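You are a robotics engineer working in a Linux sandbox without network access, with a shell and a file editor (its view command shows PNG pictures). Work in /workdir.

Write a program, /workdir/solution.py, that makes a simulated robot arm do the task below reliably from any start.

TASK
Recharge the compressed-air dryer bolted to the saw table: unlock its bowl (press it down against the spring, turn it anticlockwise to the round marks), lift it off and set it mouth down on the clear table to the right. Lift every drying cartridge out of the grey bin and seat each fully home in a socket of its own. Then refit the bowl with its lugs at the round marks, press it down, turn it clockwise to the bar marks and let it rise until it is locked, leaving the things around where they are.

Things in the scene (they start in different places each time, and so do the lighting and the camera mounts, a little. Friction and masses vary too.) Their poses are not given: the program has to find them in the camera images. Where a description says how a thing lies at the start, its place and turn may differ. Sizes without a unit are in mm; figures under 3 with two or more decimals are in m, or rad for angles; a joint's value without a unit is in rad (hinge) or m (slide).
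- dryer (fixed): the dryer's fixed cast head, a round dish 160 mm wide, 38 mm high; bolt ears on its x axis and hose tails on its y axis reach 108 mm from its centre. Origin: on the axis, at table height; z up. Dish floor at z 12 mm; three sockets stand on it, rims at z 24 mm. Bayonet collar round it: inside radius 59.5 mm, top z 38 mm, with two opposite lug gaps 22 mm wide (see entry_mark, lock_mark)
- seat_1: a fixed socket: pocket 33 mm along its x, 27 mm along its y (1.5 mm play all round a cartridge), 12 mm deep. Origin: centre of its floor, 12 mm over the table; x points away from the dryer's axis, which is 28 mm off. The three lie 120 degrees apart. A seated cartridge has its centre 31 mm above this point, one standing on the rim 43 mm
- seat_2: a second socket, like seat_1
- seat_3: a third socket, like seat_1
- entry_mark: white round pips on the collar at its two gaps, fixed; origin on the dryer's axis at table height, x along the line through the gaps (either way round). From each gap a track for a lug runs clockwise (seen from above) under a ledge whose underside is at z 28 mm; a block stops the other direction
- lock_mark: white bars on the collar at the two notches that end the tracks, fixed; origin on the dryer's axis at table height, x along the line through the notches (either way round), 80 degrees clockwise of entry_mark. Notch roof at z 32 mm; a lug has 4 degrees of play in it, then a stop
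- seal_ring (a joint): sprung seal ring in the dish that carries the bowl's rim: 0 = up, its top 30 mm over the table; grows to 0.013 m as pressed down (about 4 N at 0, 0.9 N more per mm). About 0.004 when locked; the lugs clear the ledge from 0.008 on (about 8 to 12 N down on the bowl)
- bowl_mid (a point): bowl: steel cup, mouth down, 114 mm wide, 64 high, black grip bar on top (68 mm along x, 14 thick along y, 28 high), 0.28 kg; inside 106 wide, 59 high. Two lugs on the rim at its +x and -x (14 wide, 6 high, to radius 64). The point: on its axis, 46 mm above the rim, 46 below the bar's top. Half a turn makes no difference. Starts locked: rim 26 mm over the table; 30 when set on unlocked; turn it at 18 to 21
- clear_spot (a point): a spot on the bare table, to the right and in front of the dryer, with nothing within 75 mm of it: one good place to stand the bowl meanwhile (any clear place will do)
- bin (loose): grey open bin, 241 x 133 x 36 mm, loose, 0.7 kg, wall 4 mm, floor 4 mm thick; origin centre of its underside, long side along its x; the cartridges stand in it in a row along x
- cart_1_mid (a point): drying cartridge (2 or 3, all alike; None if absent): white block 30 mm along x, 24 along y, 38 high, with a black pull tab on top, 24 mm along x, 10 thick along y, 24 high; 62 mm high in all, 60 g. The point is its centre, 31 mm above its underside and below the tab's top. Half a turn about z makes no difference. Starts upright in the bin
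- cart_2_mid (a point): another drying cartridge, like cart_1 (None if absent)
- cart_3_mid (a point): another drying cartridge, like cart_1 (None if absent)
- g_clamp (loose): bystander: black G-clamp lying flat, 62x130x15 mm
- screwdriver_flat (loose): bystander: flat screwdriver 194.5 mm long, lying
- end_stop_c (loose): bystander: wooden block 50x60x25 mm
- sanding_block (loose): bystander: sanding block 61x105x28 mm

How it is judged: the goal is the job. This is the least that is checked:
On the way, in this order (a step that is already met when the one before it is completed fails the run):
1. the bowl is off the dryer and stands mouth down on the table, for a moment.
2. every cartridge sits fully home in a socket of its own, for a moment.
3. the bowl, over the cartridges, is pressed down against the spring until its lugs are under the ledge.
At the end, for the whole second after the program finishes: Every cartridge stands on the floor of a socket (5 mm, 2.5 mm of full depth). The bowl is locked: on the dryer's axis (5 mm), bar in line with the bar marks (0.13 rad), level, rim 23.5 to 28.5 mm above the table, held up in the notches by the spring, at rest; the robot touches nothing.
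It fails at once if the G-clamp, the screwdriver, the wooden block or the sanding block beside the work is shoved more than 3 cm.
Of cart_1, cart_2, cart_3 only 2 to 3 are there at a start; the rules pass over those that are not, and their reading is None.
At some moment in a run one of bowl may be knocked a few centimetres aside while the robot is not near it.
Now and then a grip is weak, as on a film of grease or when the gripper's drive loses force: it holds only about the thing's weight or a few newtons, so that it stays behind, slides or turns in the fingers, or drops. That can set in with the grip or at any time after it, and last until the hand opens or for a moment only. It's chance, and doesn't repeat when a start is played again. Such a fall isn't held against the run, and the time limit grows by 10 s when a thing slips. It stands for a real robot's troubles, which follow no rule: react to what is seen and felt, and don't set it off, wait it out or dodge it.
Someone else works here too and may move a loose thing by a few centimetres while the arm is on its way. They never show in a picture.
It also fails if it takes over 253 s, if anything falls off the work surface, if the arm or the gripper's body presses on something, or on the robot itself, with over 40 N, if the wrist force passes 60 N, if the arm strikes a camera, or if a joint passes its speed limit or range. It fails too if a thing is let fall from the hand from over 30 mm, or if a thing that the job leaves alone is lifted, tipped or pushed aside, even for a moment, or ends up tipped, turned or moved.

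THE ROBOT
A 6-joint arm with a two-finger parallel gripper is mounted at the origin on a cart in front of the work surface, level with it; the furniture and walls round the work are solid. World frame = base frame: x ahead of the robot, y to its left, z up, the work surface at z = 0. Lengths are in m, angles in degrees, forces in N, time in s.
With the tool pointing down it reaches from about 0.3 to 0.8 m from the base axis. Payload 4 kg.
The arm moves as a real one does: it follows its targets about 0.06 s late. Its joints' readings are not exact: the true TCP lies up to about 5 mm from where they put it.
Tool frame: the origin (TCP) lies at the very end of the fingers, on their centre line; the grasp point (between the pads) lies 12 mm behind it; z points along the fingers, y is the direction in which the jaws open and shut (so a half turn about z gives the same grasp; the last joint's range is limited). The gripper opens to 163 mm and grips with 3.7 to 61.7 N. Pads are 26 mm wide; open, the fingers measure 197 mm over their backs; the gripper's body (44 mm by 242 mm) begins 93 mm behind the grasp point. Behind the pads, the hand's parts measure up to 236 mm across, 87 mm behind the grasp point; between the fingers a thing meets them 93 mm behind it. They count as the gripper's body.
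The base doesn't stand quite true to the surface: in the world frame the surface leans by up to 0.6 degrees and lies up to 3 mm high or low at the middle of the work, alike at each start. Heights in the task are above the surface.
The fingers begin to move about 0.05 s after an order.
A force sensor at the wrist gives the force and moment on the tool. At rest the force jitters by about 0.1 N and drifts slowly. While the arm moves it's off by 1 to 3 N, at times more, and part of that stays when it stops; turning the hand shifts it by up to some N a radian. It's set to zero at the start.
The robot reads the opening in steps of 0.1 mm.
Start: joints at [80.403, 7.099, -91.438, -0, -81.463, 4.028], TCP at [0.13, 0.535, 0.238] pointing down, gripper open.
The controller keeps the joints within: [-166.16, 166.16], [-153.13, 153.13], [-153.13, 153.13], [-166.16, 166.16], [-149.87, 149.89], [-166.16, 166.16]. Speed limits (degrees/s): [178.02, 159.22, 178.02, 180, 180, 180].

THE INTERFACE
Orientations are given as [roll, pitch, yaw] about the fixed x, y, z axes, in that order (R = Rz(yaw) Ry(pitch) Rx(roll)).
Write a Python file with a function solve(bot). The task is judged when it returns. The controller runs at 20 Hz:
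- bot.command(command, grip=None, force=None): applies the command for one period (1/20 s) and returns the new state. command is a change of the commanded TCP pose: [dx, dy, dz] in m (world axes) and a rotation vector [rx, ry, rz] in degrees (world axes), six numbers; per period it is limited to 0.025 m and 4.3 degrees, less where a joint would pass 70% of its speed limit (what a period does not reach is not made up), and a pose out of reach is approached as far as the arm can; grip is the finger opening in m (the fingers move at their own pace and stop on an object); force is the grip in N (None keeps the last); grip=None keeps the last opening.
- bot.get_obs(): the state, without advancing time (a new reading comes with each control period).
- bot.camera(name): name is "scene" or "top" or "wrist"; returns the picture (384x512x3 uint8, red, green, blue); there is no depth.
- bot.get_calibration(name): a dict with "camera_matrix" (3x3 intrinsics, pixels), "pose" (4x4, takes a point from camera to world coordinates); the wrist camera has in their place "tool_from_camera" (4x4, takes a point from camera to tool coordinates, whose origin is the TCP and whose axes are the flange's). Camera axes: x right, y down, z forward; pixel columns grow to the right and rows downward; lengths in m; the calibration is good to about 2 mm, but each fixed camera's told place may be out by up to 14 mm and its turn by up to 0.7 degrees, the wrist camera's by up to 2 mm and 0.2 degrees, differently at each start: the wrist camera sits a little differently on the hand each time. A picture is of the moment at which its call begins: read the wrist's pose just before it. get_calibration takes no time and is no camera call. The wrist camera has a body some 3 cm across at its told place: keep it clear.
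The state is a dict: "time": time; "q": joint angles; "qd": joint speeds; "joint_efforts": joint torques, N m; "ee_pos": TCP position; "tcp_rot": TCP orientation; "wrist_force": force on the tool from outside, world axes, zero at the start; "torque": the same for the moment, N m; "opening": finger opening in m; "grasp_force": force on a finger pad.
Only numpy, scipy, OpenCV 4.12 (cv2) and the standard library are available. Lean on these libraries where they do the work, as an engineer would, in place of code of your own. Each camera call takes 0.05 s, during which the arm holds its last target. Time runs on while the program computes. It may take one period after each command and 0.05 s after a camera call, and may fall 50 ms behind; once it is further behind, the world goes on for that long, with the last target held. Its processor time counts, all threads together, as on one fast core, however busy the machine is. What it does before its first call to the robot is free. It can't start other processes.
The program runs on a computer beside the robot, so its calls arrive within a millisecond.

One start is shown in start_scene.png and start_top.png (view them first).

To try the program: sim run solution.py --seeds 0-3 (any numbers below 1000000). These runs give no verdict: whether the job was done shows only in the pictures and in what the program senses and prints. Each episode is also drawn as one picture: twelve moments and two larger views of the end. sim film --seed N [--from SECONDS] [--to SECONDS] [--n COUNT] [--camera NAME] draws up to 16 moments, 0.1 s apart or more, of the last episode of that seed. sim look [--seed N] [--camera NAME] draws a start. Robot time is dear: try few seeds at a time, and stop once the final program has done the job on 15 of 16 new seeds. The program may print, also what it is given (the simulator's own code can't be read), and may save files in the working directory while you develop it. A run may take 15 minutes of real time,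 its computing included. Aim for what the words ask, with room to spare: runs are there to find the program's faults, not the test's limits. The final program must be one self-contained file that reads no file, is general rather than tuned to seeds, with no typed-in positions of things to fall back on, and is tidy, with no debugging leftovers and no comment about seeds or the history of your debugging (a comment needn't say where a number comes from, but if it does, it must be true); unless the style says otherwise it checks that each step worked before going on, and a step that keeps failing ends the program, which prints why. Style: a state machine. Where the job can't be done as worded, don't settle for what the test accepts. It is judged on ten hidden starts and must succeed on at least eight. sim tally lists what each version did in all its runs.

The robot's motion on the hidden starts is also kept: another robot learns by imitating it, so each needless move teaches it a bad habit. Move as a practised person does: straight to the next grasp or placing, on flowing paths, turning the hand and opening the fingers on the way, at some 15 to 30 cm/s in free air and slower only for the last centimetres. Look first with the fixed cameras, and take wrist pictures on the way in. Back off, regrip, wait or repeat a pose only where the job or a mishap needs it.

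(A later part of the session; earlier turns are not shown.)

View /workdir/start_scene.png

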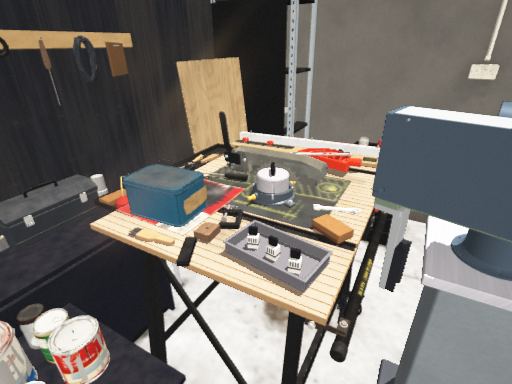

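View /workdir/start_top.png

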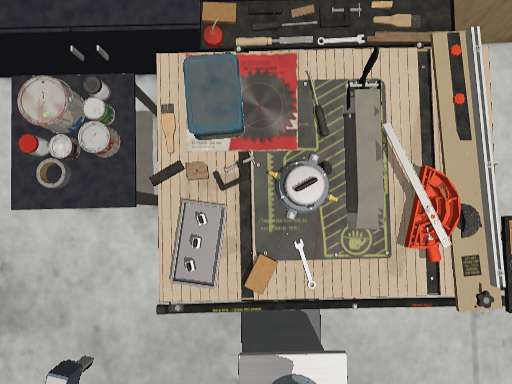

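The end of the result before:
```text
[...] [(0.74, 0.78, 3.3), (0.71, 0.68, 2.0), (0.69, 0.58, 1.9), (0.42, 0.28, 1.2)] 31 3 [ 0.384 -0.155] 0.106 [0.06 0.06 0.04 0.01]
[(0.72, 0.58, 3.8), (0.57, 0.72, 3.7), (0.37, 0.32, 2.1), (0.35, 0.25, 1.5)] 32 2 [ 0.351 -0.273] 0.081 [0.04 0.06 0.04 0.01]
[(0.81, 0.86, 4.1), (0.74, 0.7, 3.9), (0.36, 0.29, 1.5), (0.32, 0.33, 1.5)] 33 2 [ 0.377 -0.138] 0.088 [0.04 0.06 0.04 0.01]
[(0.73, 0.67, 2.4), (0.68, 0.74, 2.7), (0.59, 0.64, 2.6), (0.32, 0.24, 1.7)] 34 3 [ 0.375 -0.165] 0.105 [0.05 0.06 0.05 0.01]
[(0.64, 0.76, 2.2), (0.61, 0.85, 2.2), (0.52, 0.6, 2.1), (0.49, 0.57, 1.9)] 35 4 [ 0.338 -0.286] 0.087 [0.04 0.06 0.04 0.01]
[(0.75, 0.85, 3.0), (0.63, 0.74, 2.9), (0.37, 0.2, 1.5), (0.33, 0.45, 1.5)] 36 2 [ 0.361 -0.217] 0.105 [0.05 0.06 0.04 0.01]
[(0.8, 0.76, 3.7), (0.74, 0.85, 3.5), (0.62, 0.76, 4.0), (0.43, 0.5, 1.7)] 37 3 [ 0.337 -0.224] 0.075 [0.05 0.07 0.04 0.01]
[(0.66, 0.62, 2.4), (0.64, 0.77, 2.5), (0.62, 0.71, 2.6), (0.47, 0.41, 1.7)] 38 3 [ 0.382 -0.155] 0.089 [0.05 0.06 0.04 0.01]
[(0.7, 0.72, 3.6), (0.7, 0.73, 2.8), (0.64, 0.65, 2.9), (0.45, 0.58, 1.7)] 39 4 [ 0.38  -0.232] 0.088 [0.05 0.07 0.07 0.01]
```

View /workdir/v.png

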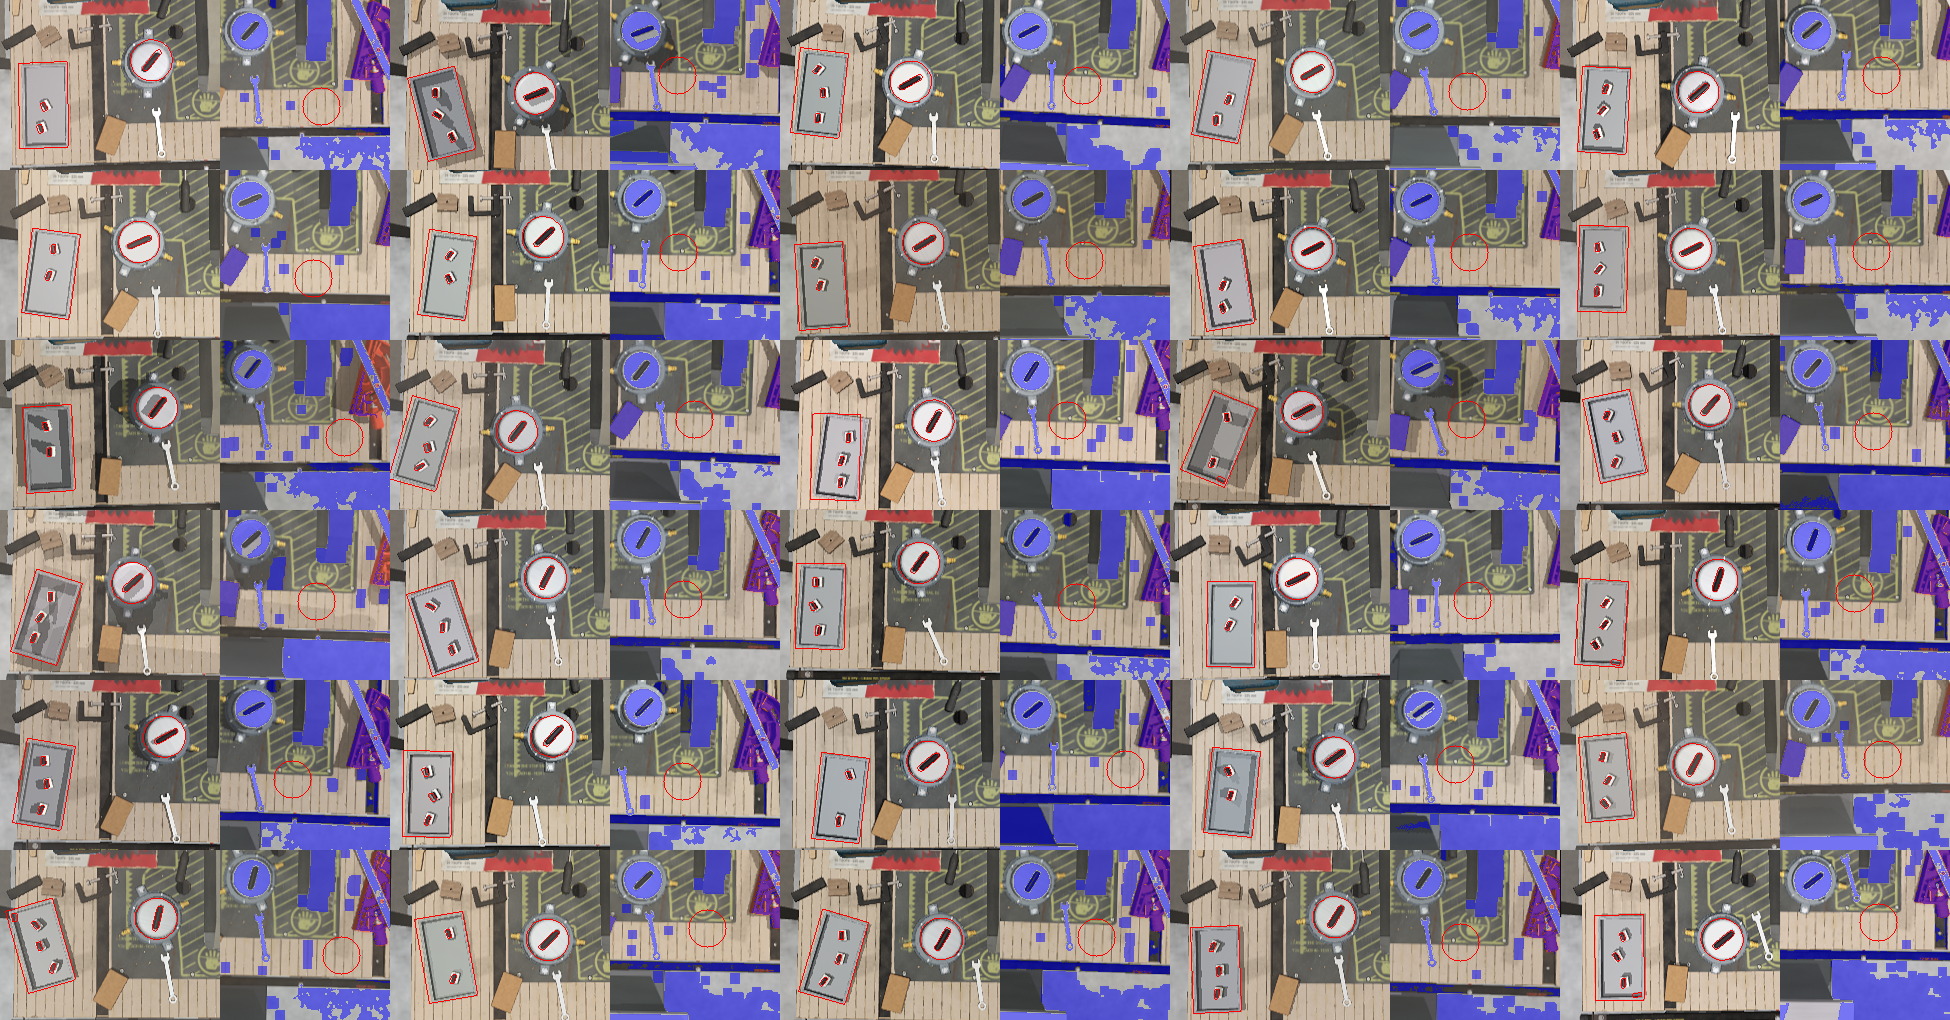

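```bash
cd /workdir; python3 - <<'EOF'
s=open('dev/vision.py').read()
a=s.index("def cartridges_in_bin")
s=s[:a]+'''def cartridges_in_bin(view, bin_pose):
    """Matches of the cartridges that stand in the bin."""
    floor = apply(bin_pose, (0, 0, 0.004))
    rough = slide(view, CARTRIDGE, [frame(floor, yaw) for yaw in range(0, 180, 15)], 0.105, 0.7, 4)
    rough = distinct([match for match in rough if match.score and in_bin(bin_pose, match.pose[:3, 3], 0.015)])
    print([(round(r.score,2),round(contrast(view,CARTRIDGE,r.pose),1)) for r in rough[:4]],end=' ')
    return [match for match in rough[:3] if match.score > 0.45 and contrast(view, CARTRIDGE, match.pose) > 1.7]


def large_patches(mask, pixels):
    _, labels, stats, _ = cv2.connectedComponentsWithStats(mask.astype(np.uint8))
    return (labels > 0) & (stats[labels, 4] > pixels)


def free_spot(view, dryer):
    """A roomy place of bare table to the right and in front of the dryer, and its room.

    The table ends where its grooved wood does. Things on it are white, orange, black or plain
    (without grooves or painted lines); colours are taken relative to the wood's.
    """
    cell = 0.003
    steps = np.arange(-140, 30) * cell
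    offsets = np.stack([*np.meshgrid(steps, steps, indexing="ij"), np.zeros((len(steps),) * 2)], -1)
    rgb = view.sample(view.rgb, view.project(dryer + offsets)).astype(np.float32) + 1
    red, green, blue = cv2.split(cv2.blur(rgb, (3, 3)))
    wood = (red > 1.05 * green) & (red < 1.19 * green) & (green > 1.06 * blue) & (green < 1.25 * blue)
    wood = large_patches(wood & (green > 0.6 * np.percentile(green, 80)), 1000)
    if not wood.any():
        return None, 0.0
    table = np.zeros(wood.shape, np.uint8)
    cv2.fillConvexPoly(table, cv2.convexHull(cv2.findNonZero(wood.astype(np.uint8))), 1)
    red, green, blue = cv2.split(rgb / np.percentile(rgb[wood], 70, axis=0).astype(np.float32))
    window = np.ones((9, 9))
    smooth = cv2.dilate(green, window) < 1.15 * cv2.erode(green, window)
    plain = cv2.dilate(large_patches(smooth & (green > 0.6) & (green < 0.9), 150).astype(np.uint8), window)
    white = (blue > 1.12) & (blue > 1.04 * green)
    orange = (red > 1.09 * green) & (blue < 0.85 * green)
    things = large_patches(white | orange | (green < 0.2), 45) | (plain > 0) | (table == 0)
    room = cv2.distanceTransform(np.pad(~things, 1).astype(np.uint8), cv2.DIST_L2, 5)[1:-1, 1:-1] * cell
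    away = np.linalg.norm(offsets, axis=-1)
    room = np.minimum(room, away - 0.108)
    wanted = (offsets[..., 0] < -0.05) & (offsets[..., 1] < -0.05)
    wanted &= np.linalg.norm(dryer + offsets, axis=-1) > REACH[0] + 0.05
    merit = np.minimum(room, 0.1) - 0.05 * away - 0.15 * offsets[..., 0]
    best = np.unravel_index(np.argmax(np.where(wanted, merit, -1)), room.shape)
    global DBG; DBG = (things, view.sample(view.rgb, view.project(dryer + offsets)), best)
    return dryer + offsets[best], float(room[best])
'''
open('dev/vision.py','w').write(s)
EOF
python3 t_top.py
```

View /workdir/v.png

```text
[(0.61, 2.6), (0.52, 2.5), (0.29, 1.4), (0.29, 1.0)] 10 2 [ 0.395 -0.126] 0.102 [0.06 0.06 0.03 0.01]
[(0.73, 4.3), (0.73, 3.9), (0.66, 4.3), (0.31, 1.5)] 11 3 [ 0.349 -0.124] 0.102 [0.04 0.08 0.04 0.01]
[(0.72, 3.4), (0.69, 3.3), (0.55, 3.0), (0.27, 2.0)] 12 3 [ 0.376 -0.112] 0.102 [0.05 0.06 0.03 0.01]
[(0.7, 2.5), (0.68, 2.5), (0.25, 1.2), (0.22, 1.2)] 13 2 [ 0.4   -0.148] 0.101 [0.05 0.07 0.04 0.01]
[(0.77, 2.7), (0.72, 3.1), (0.7, 3.5)] 14 3 [ 0.362 -0.17 ] 0.102 [0.07 0.09 0.05 0.02]
[(0.66, 2.3), (0.51, 2.1), (0.24, 1.3), (0.22, 1.0)] 15 2 [ 0.376 -0.118] 0.102 [0.07 0.09 0.04 0.02]
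[(0.72, 3.0), (0.7, 3.3), (0.31, 1.5), (0.28, 1.3)] 16 2 [ 0.388 -0.124] 0.101 [0.06 0.08 0.04 0.02]
[(0.73, 2.9), (0.71, 2.7), (0.34, 2.0), (0.33, 1.0)] 17 2 [ 0.392 -0.129] 0.101 [0.06 0.08 0.04 0.01]
[(0.66, 3.2), (0.66, 3.6), (0.42, 2.4), (0.4, 2.2)] 18 2 [ 0.379 -0.123] 0.1 [0.06 0.08 0.04 0.02]
[(0.7, 2.6), (0.63, 2.5), (0.52, 2.9), (0.29, 1.0)] 19 3 [ 0.383 -0.121] 0.102 [0.08 0.08 0.04 0.02]
[(0.76, 4.4), (0.7, 4.4), (0.38, 1.3), (0.34, 1.0)] 20 2 [ 0.368 -0.233] 0.081 [0.07 0.07 0.03 0.01]
[(0.68, 2.6), (0.65, 2.5), (0.53, 1.9), (0.32, 1.3)] 21 3 [ 0.359 -0.101] 0.102 [0.05 0.06 0.03 0.01]
[(0.71, 3.1), (0.69, 3.0), (0.55, 3.5), (0.35, 1.8)] 22 3 [ 0.36  -0.124] 0.102 [0.05 0.07 0.03 0.01]
[(0.7, 3.6), (0.59, 3.4), (0.33, 1.4), (0.27, 1.8)] 23 2 [ 0.385 -0.099] 0.101 [0.07 0.07 0.03 0.01]
[(0.79, 2.9), (0.7, 3.2), (0.65, 3.3), (0.31, 1.9)] 24 3 [ 0.39  -0.141] 0.101 [0.05 0.08 0.04 0.01]
[(0.79, 2.4), (0.73, 2.6), (0.66, 2.7), (0.33, 1.6)] 25 3 [ 0.386 -0.114] 0.101 [0.05 0.07 0.03 0.01]
[(0.67, 2.3), (0.62, 2.2), (0.53, 2.4), (0.42, 1.7)] 26 3 [ 0.374 -0.149] 0.102 [0.06 0.07 0.03 0.01]
[(0.66, 4.1), (0.61, 3.5), (0.6, 2.7), (0.39, 1.8)] 27 3 [ 0.392 -0.122] 0.1 [0.05 0.07 0.03 0.01]
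[(0.73, 3.8), (0.68, 3.6), (0.33, 1.0), (0.32, 1.0)] 28 2 [ 0.384 -0.084] 0.102 [0.05 0.07 0.03 0.01]
[(0.75, 3.9), (0.71, 4.2), (0.59, 3.3), (0.34, 1.4)] 29 3 [ 0.363 -0.138] 0.101 [0.05 0.07 0.04 0.02]
[(0.75, 3.1), (0.62, 3.3), (0.6, 3.1), (0.39, 1.5)] 30 3 [ 0.357 -0.223] 0.072 [0.08 0.1  0.05 0.02]
[(0.66, 2.2), (0.65, 3.2), (0.57, 2.1), (0.37, 1.0)] 31 3 [ 0.384 -0.113] 0.101 [0.07 0.08 0.03 0.01]
[(0.73, 3.8), (0.51, 4.0), (0.3, 2.2), (0.22, 1.2)] 32 2 [ 0.375 -0.162] 0.101 [0.05 0.08 0.04 0.01]
[(0.82, 4.1), (0.66, 4.2), (0.28, 1.0), (0.27, 1.5)] 33 2 [ 0.356 -0.156] 0.102 [0.06 0.09 0.05 0.02]
[(0.72, 2.6), (0.64, 2.4), (0.57, 2.5), (0.31, 1.7)] 34 3 [ 0.399 -0.15 ] 0.1 [0.07 0.09 0.04 0.02]
[(0.6, 2.2), (0.59, 2.2), (0.55, 2.1), (0.51, 1.8)] 35 3 [ 0.371 -0.163] 0.1 [0.07 0.09 0.03 0.01]
[(0.73, 3.0), (0.6, 2.7), (0.33, 1.5), (0.29, 1.6)] 36 2 [ 0.361 -0.163] 0.102 [0.07 0.09 0.04 0.02]
[(0.77, 3.5), (0.73, 3.5), (0.54, 4.1), (0.35, 1.7)] 37 3 [ 0.355 -0.242] 0.096 [0.07 0.09 0.05 0.02]
[(0.72, 2.7), (0.68, 2.5), (0.55, 3.0), (0.37, 2.3)] 38 3 [ 0.355 -0.176] 0.102 [0.07 0.08 0.05 0.02]
[(0.67, 3.3), (0.63, 2.7), (0.58, 2.8), (0.38, 1.5)] 39 3 [ 0.392 -0.256] 0.099 [0.07 0.09 0.05 0.02]
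```

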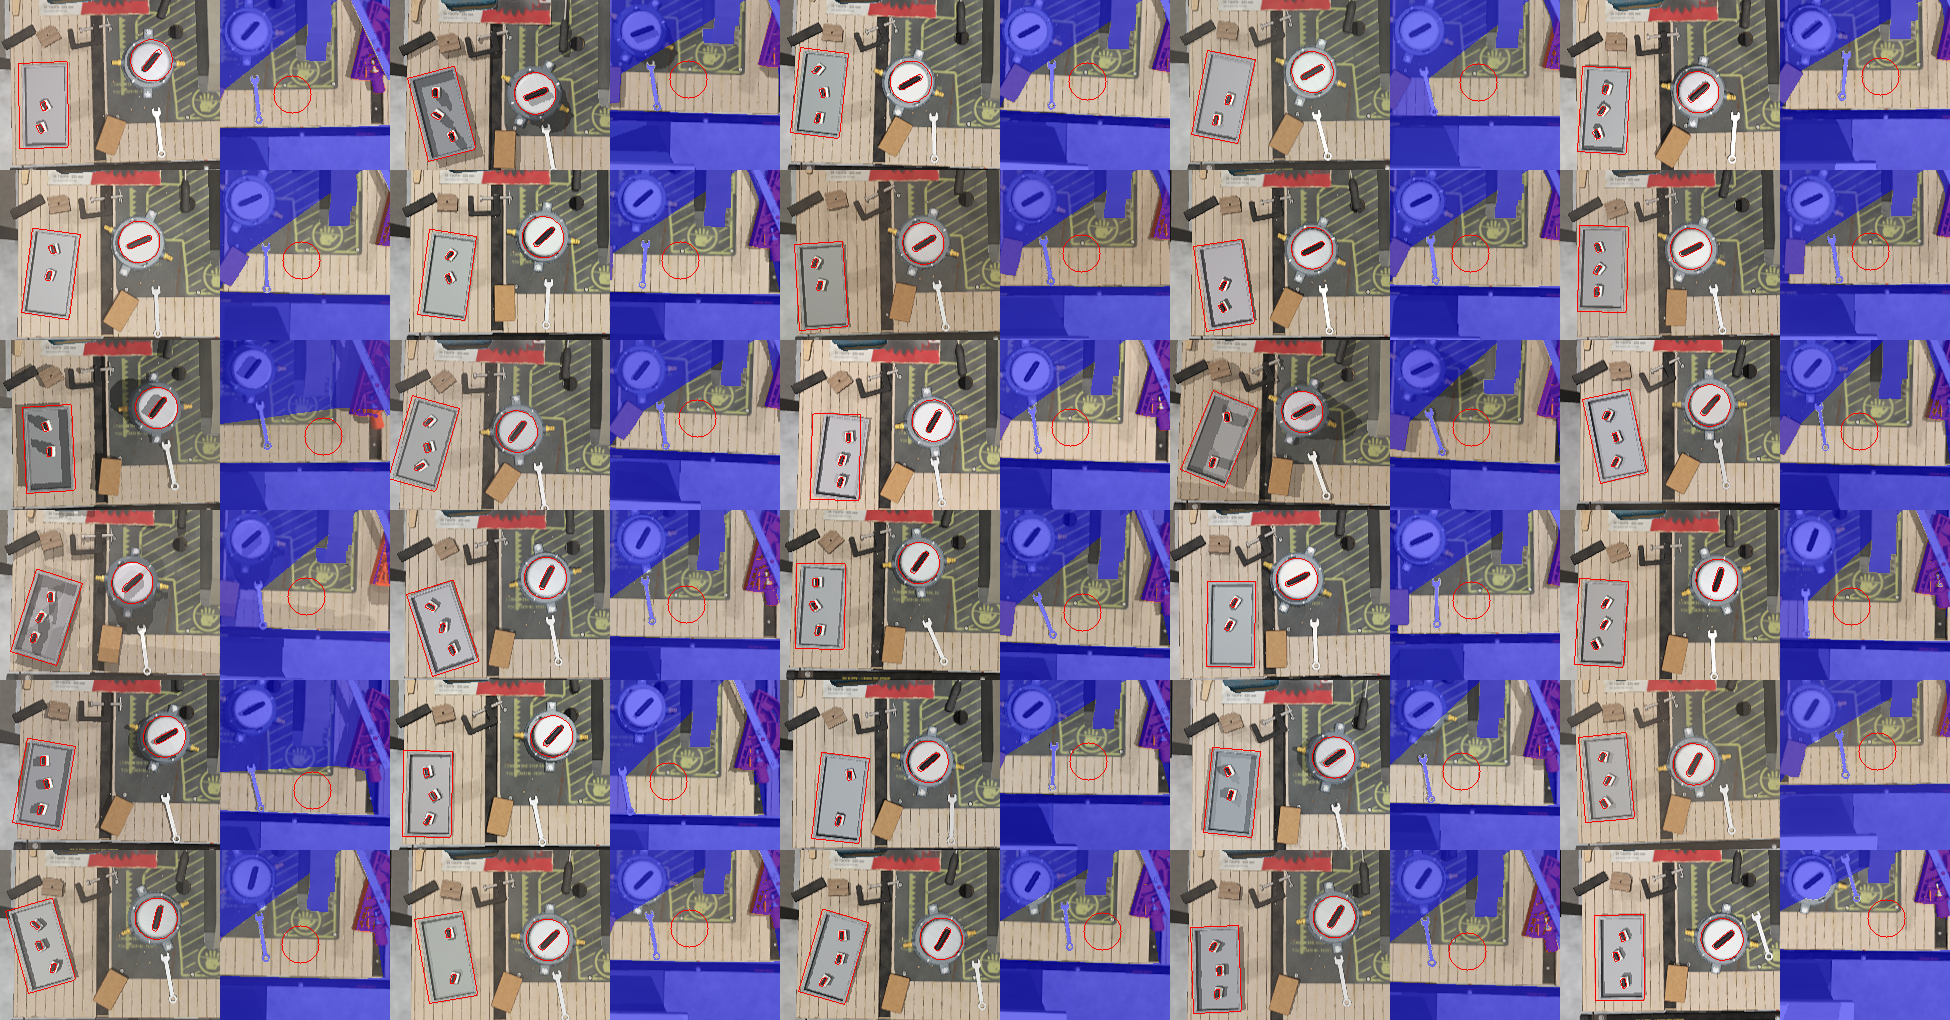

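```bash
cd /workdir; python3 - <<'EOF'
s=open('dev/vision.py').read()
import re
s=re.sub(r"    global DBG.*\n","",s); s=re.sub(r"    print\(\[\(round.*\n","",s)
s=s.replace('''    table = np.zeros(wood.shape, np.uint8)
    cv2.fillConvexPoly(table, cv2.convexHull(cv2.findNonZero(wood.astype(np.uint8))), 1)
''','''    table = np.zeros(wood.shape, np.uint8)
    cv2.fillConvexPoly(table, cv2.convexHull(cv2.findNonZero(wood.astype(np.uint8))), 1)
    table = np.maximum.accumulate(table, axis=0)
''')
s=s.replace("import itertools\nfrom collections import namedtuple","import itertools\nfrom collections import Counter, deque, namedtuple")
s+='''

# ---------------------------------------------------------------- the view from the wrist


def believable(view, shape, match):
    return match.score > 0.55 and contrast(view, shape, match.pose) > 1.7


def track(view, shape, guess, radius, height_slack):
    """The upright bowl or cartridge that lies nearest to where it was expected."""
    slack = (10, 10, height_slack, *LEVEL, 15)
    rough = slide(view, shape, [frame(guess[:3, 3], yaw_of(guess) + turn) for turn in (0, -10, 10)], 0.012)
    best = best_fit(view, shape, rough[:1], slack)
    if best.score > 0.7 and believable(view, shape, best):
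        return best
    found = [best] if believable(view, shape, best) else []
    for spot in dark_spots(view, shape[0], guess, radius)[:4]:
        rough = slide(view, shape, [frame(spot, yaw) for yaw in range(0, 180, 15)], 0.006)
        match = best_fit(view, shape, [match for match in rough[:1] if match.score > 0.35], slack)
        if believable(view, shape, match):
            found.append(match)
            if match.score > 0.7:
                break
    return max(found, key=lambda match: match.score, default=NO_MATCH)
'''
open('dev/vision.py','w').write(s)
EOF
cat > dev/control.py <<'EOF'


# ---------------------------------------------------------------- the arm

PERIOD = 0.05
CRUISE = 0.28
FLIP = np.diag([1.0, -1.0, -1.0, 1.0])    # hand frame (z up the fingers) <-> tool frame
SENSOR_LEVER = 0.245                      # from the force sensor to a thing in the fingers
FORCE_LIMIT = 32.0


class Mishap(Exception):
    """A step didn't work out."""


class Follower:
    """A set point that heads for its goal with limited speed and acceleration."""

    def __init__(self, position, speed, acceleration):
        self.speed, self.acceleration = speed, acceleration
        self.stop_at(position)

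    def stop_at(self, position):
        self.position = np.array(position, float, ndmin=1)
        self.goal = self.position.copy()
        self.velocity = np.zeros_like(self.position)

    def remaining(self):
        return length(self.goal - self.position)

    def advance(self, dt):
        way, ease = self.goal - self.position, 0.07 * self.acceleration
        speed = min(self.speed, np.sqrt(2 * self.acceleration * length(way) + ease ** 2) - ease)
        change = way * speed / max(length(way), 1e-9) - self.velocity
        self.velocity = self.velocity + capped(change, 1.4 * self.acceleration * dt)
        self.position = self.position + self.velocity * dt


def capped(vector, limit):
    return vector * min(1.0, limit / max(length(vector), 1e-12))


class Arm:
    """Moves the hand by three followers (across, up, turn) and watches the grip and the forces."""

    def __init__(self, bot):
        self.bot = bot
        self.pushes = deque(maxlen=5)
        self.read(bot.get_obs())
        self.across = Follower(self.pose[:2, 3], CRUISE, 0.6)
        self.up = Follower(self.pose[2, 3], CRUISE, 0.8)
        self.turn = Follower([yaw_of(self.pose), 0, 0], 75.0, 200.0)
        self.sent = self.set_point()
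        self.trim = np.zeros(3)       # makes up for the joints' friction when moving slowly
        self.give = None              # while set: the unloaded moment; the hand yields sideways
        self.owed = 0                 # half periods that the path is behind after a picture
        self.jaws, self.grip_force = None, None
        self.held_width = None

    def read(self, state):
        self.state = state
        self.pose = np.eye(4)
        self.pose[:3, :3] = Rotation.from_euler("xyz", state["tcp_rot"], degrees=True).as_matrix()
        self.pose[:3, 3] = state["ee_pos"]
        self.pose = self.pose @ FLIP
        self.height, self.opening = self.pose[2, 3], state["opening"]
        self.push = state["wrist_force"][2]
        self.pushes.append(self.push)

    def set_point(self):
        return frame([*self.across.position, *self.up.position], self.turn.position[0], self.turn.position[1:])

    def step(self, lead=0):
        """One control period; lead is in half periods."""
        before = self.set_point()
        if self.give is not None:
            moment = self.state["torque"] - self.give
            sideways = np.array([-moment[1], moment[0]]) / SENSOR_LEVER
            self.across.goal = self.across.goal + capped(sideways - capped(sideways, 2.0), 8.0) * 0.05 * MM
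        elif length(self.across.velocity) < 0.02 and self.across.remaining() < 2 * MM:
            self.trim[:2] = capped(self.trim[:2] + 0.25 * (before[:2, 3] - self.pose[:2, 3]), 3 * MM)
        elif length(self.across.velocity) > 0.05:
            self.trim *= 0.7
        for _ in range(2 + lead + self.owed):
            for follower in (self.across, self.up, self.turn):
                follower.advance(PERIOD / 2)
        self.owed = 0
        target = self.set_point()
        shift = capped(target[:3, 3] + self.trim - self.sent[:3, 3], 0.024)
        turn = capped(Rotation.from_matrix(target[:3, :3] @ self.sent[:3, :3].T).as_rotvec(degrees=True), 4.25)
        self.sent[:3, 3] += shift
        self.sent[:3, :3] = Rotation.from_rotvec(turn, degrees=True).as_matrix() @ self.sent[:3, :3]
        self.read(self.bot.command([*shift, *turn], grip=self.jaws, force=self.grip_force))
        if self.held_width and self.opening < self.held_width - 3 * MM:
            self.held_width = None
            raise Mishap("the thing slipped out of the fingers")
        if length(self.state["wrist_force"]) > FORCE_LIMIT and self.up.velocity[0] <= 0 and self.guarded:
            self.halt()
            raise Mishap("the hand ran into something")

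    guarded = True

    def picture(self, camera):
        """A picture and the hand's pose in it; the period it costs is made up either side of it."""
        self.step(lead=1)
        self.read(self.bot.get_obs())
        pose, rgb = self.pose, self.bot.camera(camera)
        self.owed = 1
        return rgb, pose

    def wait(self, seconds):
        for _ in range(round(seconds / PERIOD)):
            self.step()

    def halt(self):
        """Stop where the hand really is."""
        self.across.stop_at(self.pose[:2, 3])
        self.up.stop_at(self.height)
        self.turn.stop_at([nearest_turn(yaw_of(self.pose), self.turn.position[0], 360), *self.turn.position[1:]])

    def yaw_for(self, angle):
        """Of the hand's two turns for a grasp, the nearer one that suits the last joint."""
        bearing = np.degrees(np.arctan2(self.pose[1, 3], self.pose[0, 3]))
        return nearest_turn(angle, np.clip(self.turn.goal[0], bearing / 2 - 25, bearing / 2 + 25))

    def aim(self, pose):
        """Head for a pose's place and turn (not its height); returns how far there is to go."""
        self.across.goal = pose[:2, 3].copy()
        self.turn.goal = np.array([nearest_turn(yaw_of(pose), 0, 360), *tilt_of(pose)])
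        return self.across.remaining() + 0.6 * MM * self.turn.remaining()

    def steer(self, pose, hover, clearance):
        """Head for a pose at the clearance height, coming down to the hover height on arrival."""
        off = self.aim(pose)
        self.up.goal[0], self.up.speed = min(max(clearance, hover), hover + 0.3 * np.sqrt(off)), CRUISE
        return off

    def travel(self, pose, hover, clearance, within=2 * MM):
        while self.steer(pose, hover, clearance) > within:
            self.step()

    def rise(self, clear, towards, speed=CRUISE):
        """Go straight up to the clear height, still moving towards the other on return."""
        self.up.goal[0], self.up.speed = max(towards, clear + 3 * MM), speed
        while self.up.position[0] < clear:
            self.step()

    def lower(self, limit, slow_from, creep, touch=3.0):
        """Go down, creeping from one height on, until something is felt (True) or to the limit."""
        unloaded, felt, late = np.median(self.pushes), 0, 0
        while self.height > limit + 0.3 * MM and late < 8:
            self.up.goal[0] = limit - 1.5 * MM
            self.up.speed = min(CRUISE, np.sqrt(creep ** 2 + 0.7 * max(self.up.position[0] - slow_from, 0)))
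            self.step()
            late += self.up.remaining() < 0.2 * MM
            creeping = self.height < slow_from + 3 * MM
            felt = felt + 1 if self.push - unloaded > (touch if creeping else 6.0) else 0
            if felt > 1 or self.push - unloaded > 8.0:
                self.up.stop_at(self.height)
                return True
            if not creeping and not felt:
                unloaded = np.median(self.pushes)
        self.up.stop_at(self.height - 0.5 * MM)
        return False

    def close(self, width, force):
        """Shut the fingers on a thing of a known width."""
        self.jaws, self.grip_force = 0.0, force
        for _ in range(30):
            before = self.opening
            self.step()
            if abs(self.opening - before) < 0.3 * MM and (self.state["grasp_force"] > 0.7 * force or self.opening < width + 3 * MM):
                break
        if abs(self.opening - width) > 3 * MM:
            raise Mishap(f"the fingers shut to {self.opening / MM:.0f} mm, not {width / MM:.0f} mm")
        self.held_width = width

    def release(self, opening):
        self.held_width, self.jaws, self.give = None, opening, None
        start = self.opening
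        for _ in range(10):
            if self.opening > min(start + 5 * MM, opening - MM):
                break
            self.step()


# ---------------------------------------------------------------- the job

CUP_HEIGHT, BAR_TOP, BAR_WIDTH = 0.064, 0.092, 0.014
RIM_TURNING, RIM_LOCKED, RIM_LOOSE, COLLAR_TOP = 0.0193, 0.026, 0.030, 0.038
TAB_TOP, TAB_WIDTH, TAB_GRASP = 0.062, 0.010, 0.043
SOCKET_RADIUS, SOCKET_FLOOR, SOCKET_RIM, BIN_FLOOR = 0.028, 0.012, 0.024, 0.004
OVER_CARTRIDGES = 0.088
BOWL_JAWS, TAB_JAWS = 0.038, 0.034
BOWL_FORCE, TAB_FORCE = 40.0, 18.0
MAX_MISHAPS = 5
TIME_LIMIT = 245.0


class Job:
    """The state machine: each state is a method that does a step and returns the next state."""

    def __init__(self, bot):
        self.bot, self.arm = bot, Arm(bot)
        self.wrist_shift = None           # of the wrist camera from its told place, in the hand
        self.top_shift = np.zeros(3)      # of the top camera from its told place
        self.dryer = None                 # origin on the table, x towards a round mark
        self.socket_turn = None           # from the round marks to the first socket
        self.bowl = self.bin = self.cartridge = None
        self.spot = None                  # where the bowl waits
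        self.held = None                  # pose in the hand of what it holds
        self.seated = {}                  # socket number -> pose of its cartridge
        self.total = 2                    # at least this many cartridges are about
        self.recharged = False

    def run(self):
        state, mishaps = self.survey, Counter()
        while state:
            name = state.__name__
            try:
                state = state()
            except Mishap as mishap:
                print(f"{self.arm.state['time']:.1f} s, {name}: {mishap}")
                mishaps[name] += 1
                if mishaps[name] > MAX_MISHAPS or self.arm.state["time"] > TIME_LIMIT:
                    print(f"Stopped: {name} keeps failing.")
                    return
                state = self.recovery(name)
        print(f"Done: {len(self.seated)} cartridges seated, bowl locked.")

    def recovery(self, name):
        self.arm.halt()
        self.arm.guarded = False
        self.arm.wait(0.5)
        self.look_top(); self.look_wrist()
        self.arm.rise(0.2, 0.2)
        self.look_top(); self.look_wrist()
        return None

    # ------------------------------------------------------------ looking

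    def look_top(self):
        calibration = self.bot.get_calibration("top")
        rgb, _ = self.arm.picture("top")
        return View(rgb, calibration["camera_matrix"], frame(self.top_shift) @ calibration["pose"])

    def look_wrist(self):
        """A wrist picture with the fingers masked; view.hand is the hand's pose in it."""
        calibration = self.bot.get_calibration("wrist")
        matrix, mount = calibration["camera_matrix"], FLIP @ calibration["tool_from_camera"]
        rgb, hand = self.arm.picture("wrist")
        opening = self.arm.opening
        if self.wrist_shift is None:
            view = View(rgb, matrix, mount)
            view.hide([Part(block((26, opening / MM + 5, 57), (0, 0, 28)), 0)], frame())
            match = fit([view], pads(opening), frame(), (3, 3, 3, 0.01, 0.01, 0.01), (8, 4, 2))
            self.wrist_shift = -match.pose[:3, 3] if match.score > 0.6 else None
        shift = frame() if self.wrist_shift is None else frame(self.wrist_shift)
        view = View(rgb, matrix, hand @ shift @ mount)
        view.hand = hand
        view.hide(fingers(opening), hand)
        view.hidden[345:] = 1
        return view

    def home_in(self, goal, look, hover, clearance):
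        """Fly to goal() while look() corrects it from wrist pictures, the last on arrival."""
        arm, stages, last_looks = self.arm, [0.08, 0.025], 0
        while True:
            off = arm.steer(goal(), hover, clearance)
            if off > (stages[0] if stages else 3 * MM):
                arm.step()
                continue
            before = goal()
            seen = look(self.look_wrist())
            if stages:
                stages = [] if seen else stages[1:]
            elif seen and gap(goal()[:3, 3], before[:3, 3]) < 4 * MM:
                arm.aim(goal())
                return
            else:
                last_looks += 1
                if last_looks > 2:
                    raise Mishap("the wrist camera doesn't find it where it should be")

    def see_dryer(self, view):
        """Refine the dryer's pose from its marks and, once they are known, its sockets."""
        for pose in self.seated.values():
            view.hide(CARTRIDGE, pose)
        shape = MARKS if self.socket_turn is None else MARKS + turned(SOCKETS, self.socket_turn)
        match = fit([view], shape, self.dryer, (1.5, 1.5, 0.2, *LEVEL, 0.3), (5, 2))
        note("dryer", match, self.dryer)
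        if match.score > 0.45:
            self.dryer = frame([*match.pose[:2, 3], self.dryer[2, 3]], yaw_of(match.pose))
        return match.score > 0.45

    def see_held(self, view, shape):
        """Refine where a thing sits between the pads, and mask it in the view."""
        local = View(view.rgb, view.matrix, np.linalg.inv(view.hand) @ view.pose)
        local.hidden = view.hidden
        shape = [shape[0], shape[1]._replace(shade=0)]
        firm = fit([local], shape, self.held, (2, 0.1, 0.3, 0.05, 0.1, 0.1), (4, 2))
        note("held", firm, self.held)
        if firm.score > 0.4:
            self.held = frame(firm.pose[:3, 3] * (1, 0, 1))
        view.hide(shape, view.hand @ self.held)

    def socket(self, number):
        """Pose of a cartridge that is home in a socket."""
        turn = frame(yaw=self.socket_turn + 120 * number)
        return self.dryer @ turn @ frame((SOCKET_RADIUS, 0, SOCKET_FLOOR))

    def hand_for(self, xyz, yaw):
        """The hand's pose that brings the held thing upright to a place."""
        return frame(xyz, yaw) @ np.linalg.inv(self.held)

    def via_front(self):
        """A corner of the bowl's way between dryer and waiting place, clear of the saw's guard."""
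        x, y, _ = self.dryer[:3, 3] - self.spot
        return self.spot + (0.25 * x, 0.8 * y, 0)

    # ------------------------------------------------------------ states: the bowl

    def survey(self):
        view = self.look_top()
        bowl = survey(view, BOWL, RIM_LOCKED, range(0, 180, 15))
        box = survey(blueness(view), BIN, 0.0, range(0, 180, 6))
        if bowl.score < 0.4 or box.score < 0.25:
            raise Mishap("the top camera doesn't show the dryer and the bin")
        self.bowl, self.bin = bowl.pose, box.pose
        self.total = max(2, len(cartridges_in_bin(view, self.bin)))
        self.spot, room = free_spot(view, self.bowl[:3, 3] * (1, 1, 0))
        note("survey", bowl, None, self.total, self.spot, room)
        if room < 0.065:
            raise Mishap("there is no clear place for the bowl")
        return self.reach_dryer

    def reach_dryer(self):
        """Come down on the locked bowl; the look at it fixes the dryer, the touch its height."""
        arm, from_top = self.arm, self.bowl[:3, 3].copy()
        arm.jaws = BOWL_JAWS
        yaw = nearest_turn(yaw_of(self.bowl), -LOCK_TURN / 2)

        def look(view):
            match = track(view, BOWL, self.bowl, 0.06, 4.0)
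            note("bowl", match, self.bowl)
            if not match.score:
                return False
            self.bowl = match.pose
            view.hide(BOWL, self.bowl)
            guess = frame(self.bowl[:3, 3] - (0, 0, RIM_LOCKED), nearest_turn(yaw_of(self.bowl), yaw) + LOCK_TURN)
            rough = slide(view, MARKS, [guess @ frame(yaw=turn) for turn in (0, -2, 2, -4, 4)], 0.002, 1)
            marks = fit([view], MARKS, rough[0].pose if rough[0].score else guess, (1, 1, 0.5, *LEVEL, 4), (3, 2), guess)
            note("marks", marks, guess)
            if marks.score > 0.4:
                self.dryer = marks.pose
            return self.dryer is not None

        self.home_in(lambda: frame(self.bowl[:3, 3], nearest_turn(yaw_of(self.bowl), yaw)), look,
                     RIM_LOCKED + BAR_TOP + 0.01, 0.2)
        self.top_shift = (self.bowl[:3, 3] - from_top) * (1, 1, 0)
        self.bin = frame(self.top_shift) @ self.bin
        self.spot = self.spot + self.top_shift
        lid = self.bowl[2, 3] + CUP_HEIGHT
        if not arm.lower(lid - 5 * MM, lid + 3 * MM, 0.02, touch=2.5):
            raise Mishap("the fingertips didn't feel the bowl")
        table = arm.height + 1.5 * MM - CUP_HEIGHT - RIM_LOCKED
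        note("table", None, None, table, self.dryer[2, 3])
        self.dryer[2, 3] = self.spot[2] = table
        self.held = frame((0, 0, -CUP_HEIGHT))
        arm.close(BAR_WIDTH, BOWL_FORCE)
        return self.unlock

    def rim_height(self, rim):
        """The hand's height with the held bowl's rim so far over the table at the dryer."""
        return self.dryer[2, 3] + rim - self.held[2, 3]

    def press_and_turn(self, yaw):
        arm = self.arm
        arm.give = arm.state["torque"].copy()
        if arm.lower(self.rim_height(RIM_TURNING), arm.height + 0.01, 0.02, touch=np.inf) is None:
            pass
        twist = arm.state["torque"][2]
        arm.turn.goal[0] = nearest_turn(yaw, arm.turn.position[0] + (-40 if self.recharged else 40))
        while abs(nearest_turn(yaw_of(arm.pose), yaw) - yaw) > 0.7:
            arm.step()
            if abs(arm.state["torque"][2] - twist) > 2.0 or arm.opening > BAR_WIDTH + 3 * MM:
                raise Mishap("the bowl doesn't turn")

    def unlock(self):
        arm = self.arm
        self.press_and_turn(yaw_of(self.dryer))
        arm.up.goal[0], arm.up.speed = self.rim_height(COLLAR_TOP + 0.02), 0.05
        while arm.height < self.rim_height(RIM_LOOSE):
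            arm.step()
            if arm.push < -14:
                raise Mishap("the lugs are caught under the ledge")
        arm.give = None
        return self.park_bowl

    def park_bowl(self):
        arm = self.arm
        clear = OVER_CARTRIDGES if self.seated else COLLAR_TOP + 0.016
        arm.rise(self.rim_height(clear - 0.012), self.rim_height(clear))
        yaw = arm.turn.goal[0]
        goal = self.hand_for(self.spot, yaw)
        arm.travel(self.hand_for(self.via_front(), yaw), self.rim_height(clear), 0, 0.07)
        self.see_held(self.look_wrist(), BOWL)
        goal = self.hand_for(self.spot, yaw)
        arm.travel(goal, goal[2, 3] + 0.012, self.rim_height(clear), 4 * MM)
        if not arm.lower(goal[2, 3] - 0.008, goal[2, 3] + 3 * MM, 0.009, touch=2.0):
            raise Mishap("the bowl didn't meet the table")
        self.bowl = frame(apply(arm.pose, self.held[:3, 3]), yaw)
        note("parked", Match(1, self.bowl), None, arm.push)
        arm.release(BOWL_JAWS)
        return self.choose

    def take_bowl(self):
        arm = self.arm
        arm.jaws = BOWL_JAWS
        wanted = nearest_turn(yaw_of(self.dryer), LOCK_TURN / 2)

        def look(view):
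            match = track(view, BOWL, self.bowl, 0.08, 0.7)
            note("bowl", match, self.bowl)
            self.bowl = match.pose if match.score else self.bowl
            return match.score > 0

        top = self.bowl[2, 3] + BAR_TOP
        self.home_in(lambda: frame(self.bowl[:3, 3], nearest_turn(yaw_of(self.bowl), wanted)), look, top + 0.01, top + 0.05)
        lid = self.bowl[2, 3] + CUP_HEIGHT
        arm.lower(lid + 1.5 * MM, lid + 3 * MM, 0.02)
        arm.close(BAR_WIDTH, BOWL_FORCE)
        self.held = frame(apply(np.linalg.inv(arm.pose), self.bowl[:3, 3]) * (1, 0, 1))
        return self.refit_bowl

    def refit_bowl(self):
        arm = self.arm
        clear = self.rim_height(OVER_CARTRIDGES)
        arm.rise(arm.height + 0.012, clear)
        yaw = nearest_turn(yaw_of(self.dryer), LOCK_TURN / 2)
        arm.travel(self.hand_for(self.via_front(), yaw), clear, 0, 0.07)

        def look(view):
            self.see_held(view, BOWL)
            self.see_dryer(view)
            return True

        self.home_in(lambda: self.hand_for(self.dryer[:3, 3], nearest_turn(yaw_of(self.dryer), yaw)), look, self.rim_height(0.05), clear)
        if arm.lower(self.rim_height(COLLAR_TOP - 4 * MM), self.rim_height(COLLAR_TOP + 2 * MM), 0.015, touch=5.0):
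            raise Mishap("the bowl met the collar")
        return self.lock

    def lock(self):
        arm = self.arm
        self.press_and_turn(yaw_of(self.dryer) - LOCK_TURN)
        arm.up.goal[0], arm.up.speed = self.rim_height(RIM_LOCKED + 2 * MM), 0.025
        while arm.height < self.rim_height(RIM_LOCKED - 2 * MM):
            arm.step()
            if arm.push < -8:
                raise Mishap("the lugs don't rise into the notches")
        arm.up.stop_at(arm.height + MM)
        arm.release(BOWL_JAWS)
        return self.check_lock

    def check_lock(self):
        arm, top = self.arm, self.dryer[2, 3] + RIM_LOCKED + BAR_TOP
        arm.rise(top + 0.02, top + 0.04)
        locked = self.dryer @ frame((0, 0, RIM_LOCKED), -LOCK_TURN)
        match = track(self.look_wrist(), BOWL, locked, 0.02, 4.0)
        note("locked", match, locked)
        while arm.up.remaining() > MM:
            arm.step()
        return None

    # ------------------------------------------------------------ states: the cartridges

    def choose(self):
        """Look from above for the next cartridge while the hand leaves what it has let go."""
        arm = self.arm
        arm.up.goal[0], arm.up.speed = 0.13, CRUISE
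        view = self.look_top()
        box = best_fit(blueness(view), BIN, slide(blueness(view), BIN, [self.bin @ frame(yaw=turn) for turn in range(-18, 19, 6)], 0.06)[:1], (20, 20, 0.1, *LEVEL, 20), (4, 2))
        self.bin = box.pose if box.score > 0.25 else self.bin
        waiting = cartridges_in_bin(view, self.bin)
        note("choose", box, None, [round(m.score, 2) for m in waiting])
        if self.socket_turn is None:
            arm.step()
            rough = slide(view, SOCKETS, [self.dryer @ frame(yaw=turn) for turn in range(0, 120, 10)], 0.004, 0.7)
            self.socket_turn = yaw_of(rough[0].pose) - yaw_of(self.dryer)
            note("sockets", rough[0], None, self.socket_turn, [round(m.score, 2) for m in rough])
        arm.rise(max(arm.height, self.dryer[2, 3] + (SOCKET_FLOOR + TAB_TOP if self.seated else BAR_TOP) + 2 * MM), 0.13)
        if not waiting or len(self.seated) == 3:
            self.recharged = True
            return self.take_bowl
        nearest = min(waiting, key=lambda match: gap(match.pose[:3, 3], arm.pose[:3, 3]))
        self.cartridge = moved_to(nearest.pose, [*nearest.pose[:2, 3], self.dryer[2, 3] + BIN_FLOOR])
        return self.take_cartridge

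    def take_cartridge(self):
        arm = self.arm
        arm.jaws = TAB_JAWS
        floor = self.cartridge[2, 3]

        def look(view):
            match = track(view, CARTRIDGE, moved_to(self.cartridge, [*self.cartridge[:2, 3], floor]), 0.07, 3.0)
            note("cartridge", match, self.cartridge)
            self.cartridge = match.pose if match.score else self.cartridge
            return match.score > 0

        self.home_in(lambda: frame(self.cartridge[:3, 3], arm.yaw_for(yaw_of(self.cartridge))), look, floor + TAB_TOP + 0.012, 0.135)
        grasp = self.cartridge[2, 3] + TAB_GRASP
        if arm.lower(grasp, grasp, 0.04, touch=6.0):
            raise Mishap("the fingers met something")
        arm.close(TAB_WIDTH, TAB_FORCE)
        self.held = frame(apply(np.linalg.inv(arm.pose), self.cartridge[:3, 3]) * (1, 0, 1))
        return self.seat_cartridge

    def seat_cartridge(self):
        arm, table = self.arm, self.dryer[2, 3]
        arm.rise(arm.height + 0.028, self.rim_height(OVER_CARTRIDGES))
        free = [number for number in range(3) if number not in self.seated]
        number = min(free, key=lambda k: abs(arm.yaw_for(yaw_of(self.socket(k))) - arm.turn.goal[0]))
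        yaw = arm.yaw_for(yaw_of(self.socket(number)))

        def look(view):
            self.see_held(view, CARTRIDGE)
            if not self.seated:
                sockets = fit([view], SOCKETS, self.dryer @ frame(yaw=self.socket_turn), (1, 1, 0.2, *LEVEL, 8), (8, 4, 2))
                note("sockets", sockets, self.dryer @ frame(yaw=self.socket_turn))
                if sockets.score > 0.5:
                    self.socket_turn = yaw_of(sockets.pose) - yaw_of(self.dryer)
            return self.see_dryer(view)

        def goal():
            socket = self.socket(number)
            return self.hand_for(socket[:3, 3], nearest_turn(yaw_of(socket), yaw))

        self.home_in(goal, look, self.rim_height(0.042), self.rim_height(OVER_CARTRIDGES))
        touched = arm.lower(self.rim_height(SOCKET_FLOOR - 5 * MM), self.rim_height(SOCKET_RIM + 2 * MM), 0.02)
        depth = arm.height - self.rim_height(SOCKET_FLOOR)
        note("seat", None, None, touched, depth, arm.pose[:2, 3] - goal()[:2, 3], arm.state["wrist_force"], arm.state["torque"])
        if depth > 6 * MM:
            raise Mishap("the cartridge met the socket's rim")
        arm.release(TAB_JAWS)
        arm.rise(table + SOCKET_FLOOR + TAB_TOP, 0.13)
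        match = track(self.look_wrist(), CARTRIDGE, self.socket(number), 0.02, 6.0)
        note("seated", match, self.socket(number))
        self.seated[number] = self.socket(number)
        return self.choose


def solve(bot):
    Job(bot).run()
EOF
cat > dev/harness.py <<'EOF'


import pickle as _pickle, time as _time, os as _os, traceback as _tb
_B = [None]
def note(tag, match=None, ref=None, *extra):
    t = _B[0].get_obs()['time']
    s = '%5.2f #%d %s' % (t, len(_B[0].pics) - 1, tag)
    if match is not None:
        s += ' %.2f' % match.score
        if match.pose is not None:
            s += ' %s y%.1f' % ((match.pose[:3, 3] * 1000).round(1), yaw_of(match.pose))
            if length(tilt_of(match.pose)) > .3: s += ' tilt%s' % tilt_of(match.pose).round(1)
            if ref is not None: s += ' d%s %.1f' % (((match.pose[:3, 3] - ref[:3, 3]) * 1000).round(1), nearest_turn(yaw_of(match.pose) - yaw_of(ref), 0))
    s += ' ' + ' '.join(str(np.round(e, 4)) if isinstance(e, (float, np.ndarray)) else str(e) for e in extra)
    _B[0].notes.append(s)
class _Bot:
    def __init__(s, b): s.b = b; s.log = []; s.pics = []; s.notes = []; s.job = None
    def get_obs(s): return s.b.get_obs()
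    def get_calibration(s, n): return s.b.get_calibration(n)
    def command(s, c, grip=None, force=None):
        o = s.b.command(c, grip=grip, force=force); s.log.append((s.job.arm.set_point(), o, grip, force)); return o
    def camera(s, n):
        o = s.b.get_obs(); im = s.b.camera(n); s.pics.append(dict(cam=n, obs=o, img=im, cal=s.b.get_calibration(n))); return im
def solve(bot):
    np.set_printoptions(precision=4, suppress=True, linewidth=200)
    b = _B[0] = _Bot(bot); job = b.job = Job(b)
    key = '%04d' % (int(abs(bot.get_calibration('top')['pose'][0, 3]) * 1e7) % 10000)
    def dump():
        _pickle.dump(dict(log=b.log, pics=b.pics, notes=b.notes, shift=job.wrist_shift, top=job.top_shift, dryer=job.dryer, turn=job.socket_turn), open('data/run_%s.pkl' % key, 'wb'))
        open('data/run_%s.txt' % key, 'w').write('\n'.join(b.notes) + '\n')
    print('key', key)
    import builtins
    def pr(*a): builtins.print(*a); b.notes.append('*** ' + ' '.join(map(str, a)))
    globals()['print'] = pr
    if 'inject' in globals(): inject(job, b)
    try: job.run()
    except Exception: builtins.print(_tb.format_exc())
    finally: dump()
EOF
cat > build.sh <<'EOF'
cat dev/vision.py dev/control.py dev/harness.py $1 > trial.py
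EOF
sed -i 's/if felt > 1 or self.push - unloaded > 8.0:/if felt > 1 or self.push - unloaded > touch + 5.0:/' dev/control.py
sed -i 's/touch=np.inf) is None:/touch=17.0):/; s/^            pass$/            raise Mishap("the bowl does not go down")/' dev/control.py
sh build.sh; sim run trial.py --seeds 0; cat data/run_*.txt
```

```text
seed 0: ran (18.5 s, 0.05 s of it while the program computed)
  peaks (forces smoothed over 0.04 s; joint_speed as a share of its limit): {'wrist_N': 13.61, 'joint_speed': 0.41}
  printed:
    key 5522
    15.5 s, seat_cartridge: the cartridge met the socket's rim
    Done: 0 cartridges seated, bowl locked.
seed 0 drawn, picture: /workdir/pics/film_5_0.png
1 run
 0.15 #0 survey 0.89 [597.1 -47.5  26. ] y112.3 2 [ 0.4111 -0.1405  0.    ] 0.1
 2.80 #1 bowl 0.89 [591.2 -46.8  22.8] y113.4 d[-5.9  0.8 -3.2] 1.0 
 2.80 #1 marks 0.84 [591.4 -46.6  -3.2] y12.9 d[0.3 0.1 0. ] -0.5 
 3.30 #2 bowl 0.93 [590.9 -47.1  22. ] y113.4 d[-0.3 -0.3 -0.8] 0.0 
 3.30 #2 marks 0.74 [591.3 -47.1  -4. ] y13.0 d[0.4 0.1 0. ] -0.4 
 4.10 #2 table -0.0028 -0.004
 7.60 #3 held 0.83 [ -0.2   0.  -64. ] y0.0 d[-0.2  0.  -0. ] 0.0 
 9.35 #3 parked 1.00 [ 405.2 -140.4   -4.4] y13.0 13.0611
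 9.60 #4 choose 0.98 [471.5 298.5  -0. ] y6.8 [0.73, 0.64]
 9.65 #4 sockets 0.68 [591.3 -49.1  -2.8] y33.0 20.0 [0.68, 0.39, 0.31, 0.24, 0.23, 0.23, 0.23, 0.22, 0.22, 0.21, 0.21, 0.2]
11.30 #5 cartridge 0.83 [391.1 292.6  -0.6] y36.6 d[-5.9 -3.5 -1.8] -8.4 
11.80 #6 cartridge 0.87 [391.7 292.3  -1.4] y36.8 d[ 0.5 -0.3 -0.7] 0.1 
14.30 #7 held 0.89 [  0.5   0.  -42.3] y0.0 d[0.6 0.  0. ] 0.0 
14.30 #7 sockets 0.84 [591.4 -46.1  -2.8] y33.0 d[ 0.1  0.9 -0. ] -0.0 
14.30 #7 dryer 0.85 [591.4 -46.2  -2.8] y13.0 d[ 0.1  0.9 -0. ] -0.1 
14.80 #8 held 0.89 [  0.5   0.  -42.3] y0.0 d[0. 0. 0.] 0.0 
14.80 #8 sockets 0.92 [591.5 -46.7  -2.8] y32.5 d[ 0.1 -0.5 -0. ] -0.4 
14.80 #8 dryer 0.85 [591.3 -46.9  -2.8] y13.0 d[-0.1 -0.7  0. ] 0.0 
15.50 #8 seat True 0.0094 [ 0.0021 -0.0008] [-1.2578 -2.1094 14.6062] [-0.0945  0.5315 -0.0021]
*** 15.5 s, seat_cartridge: the cartridge met the socket's rim
*** Done: 0 cartridges seated, bowl locked.
```

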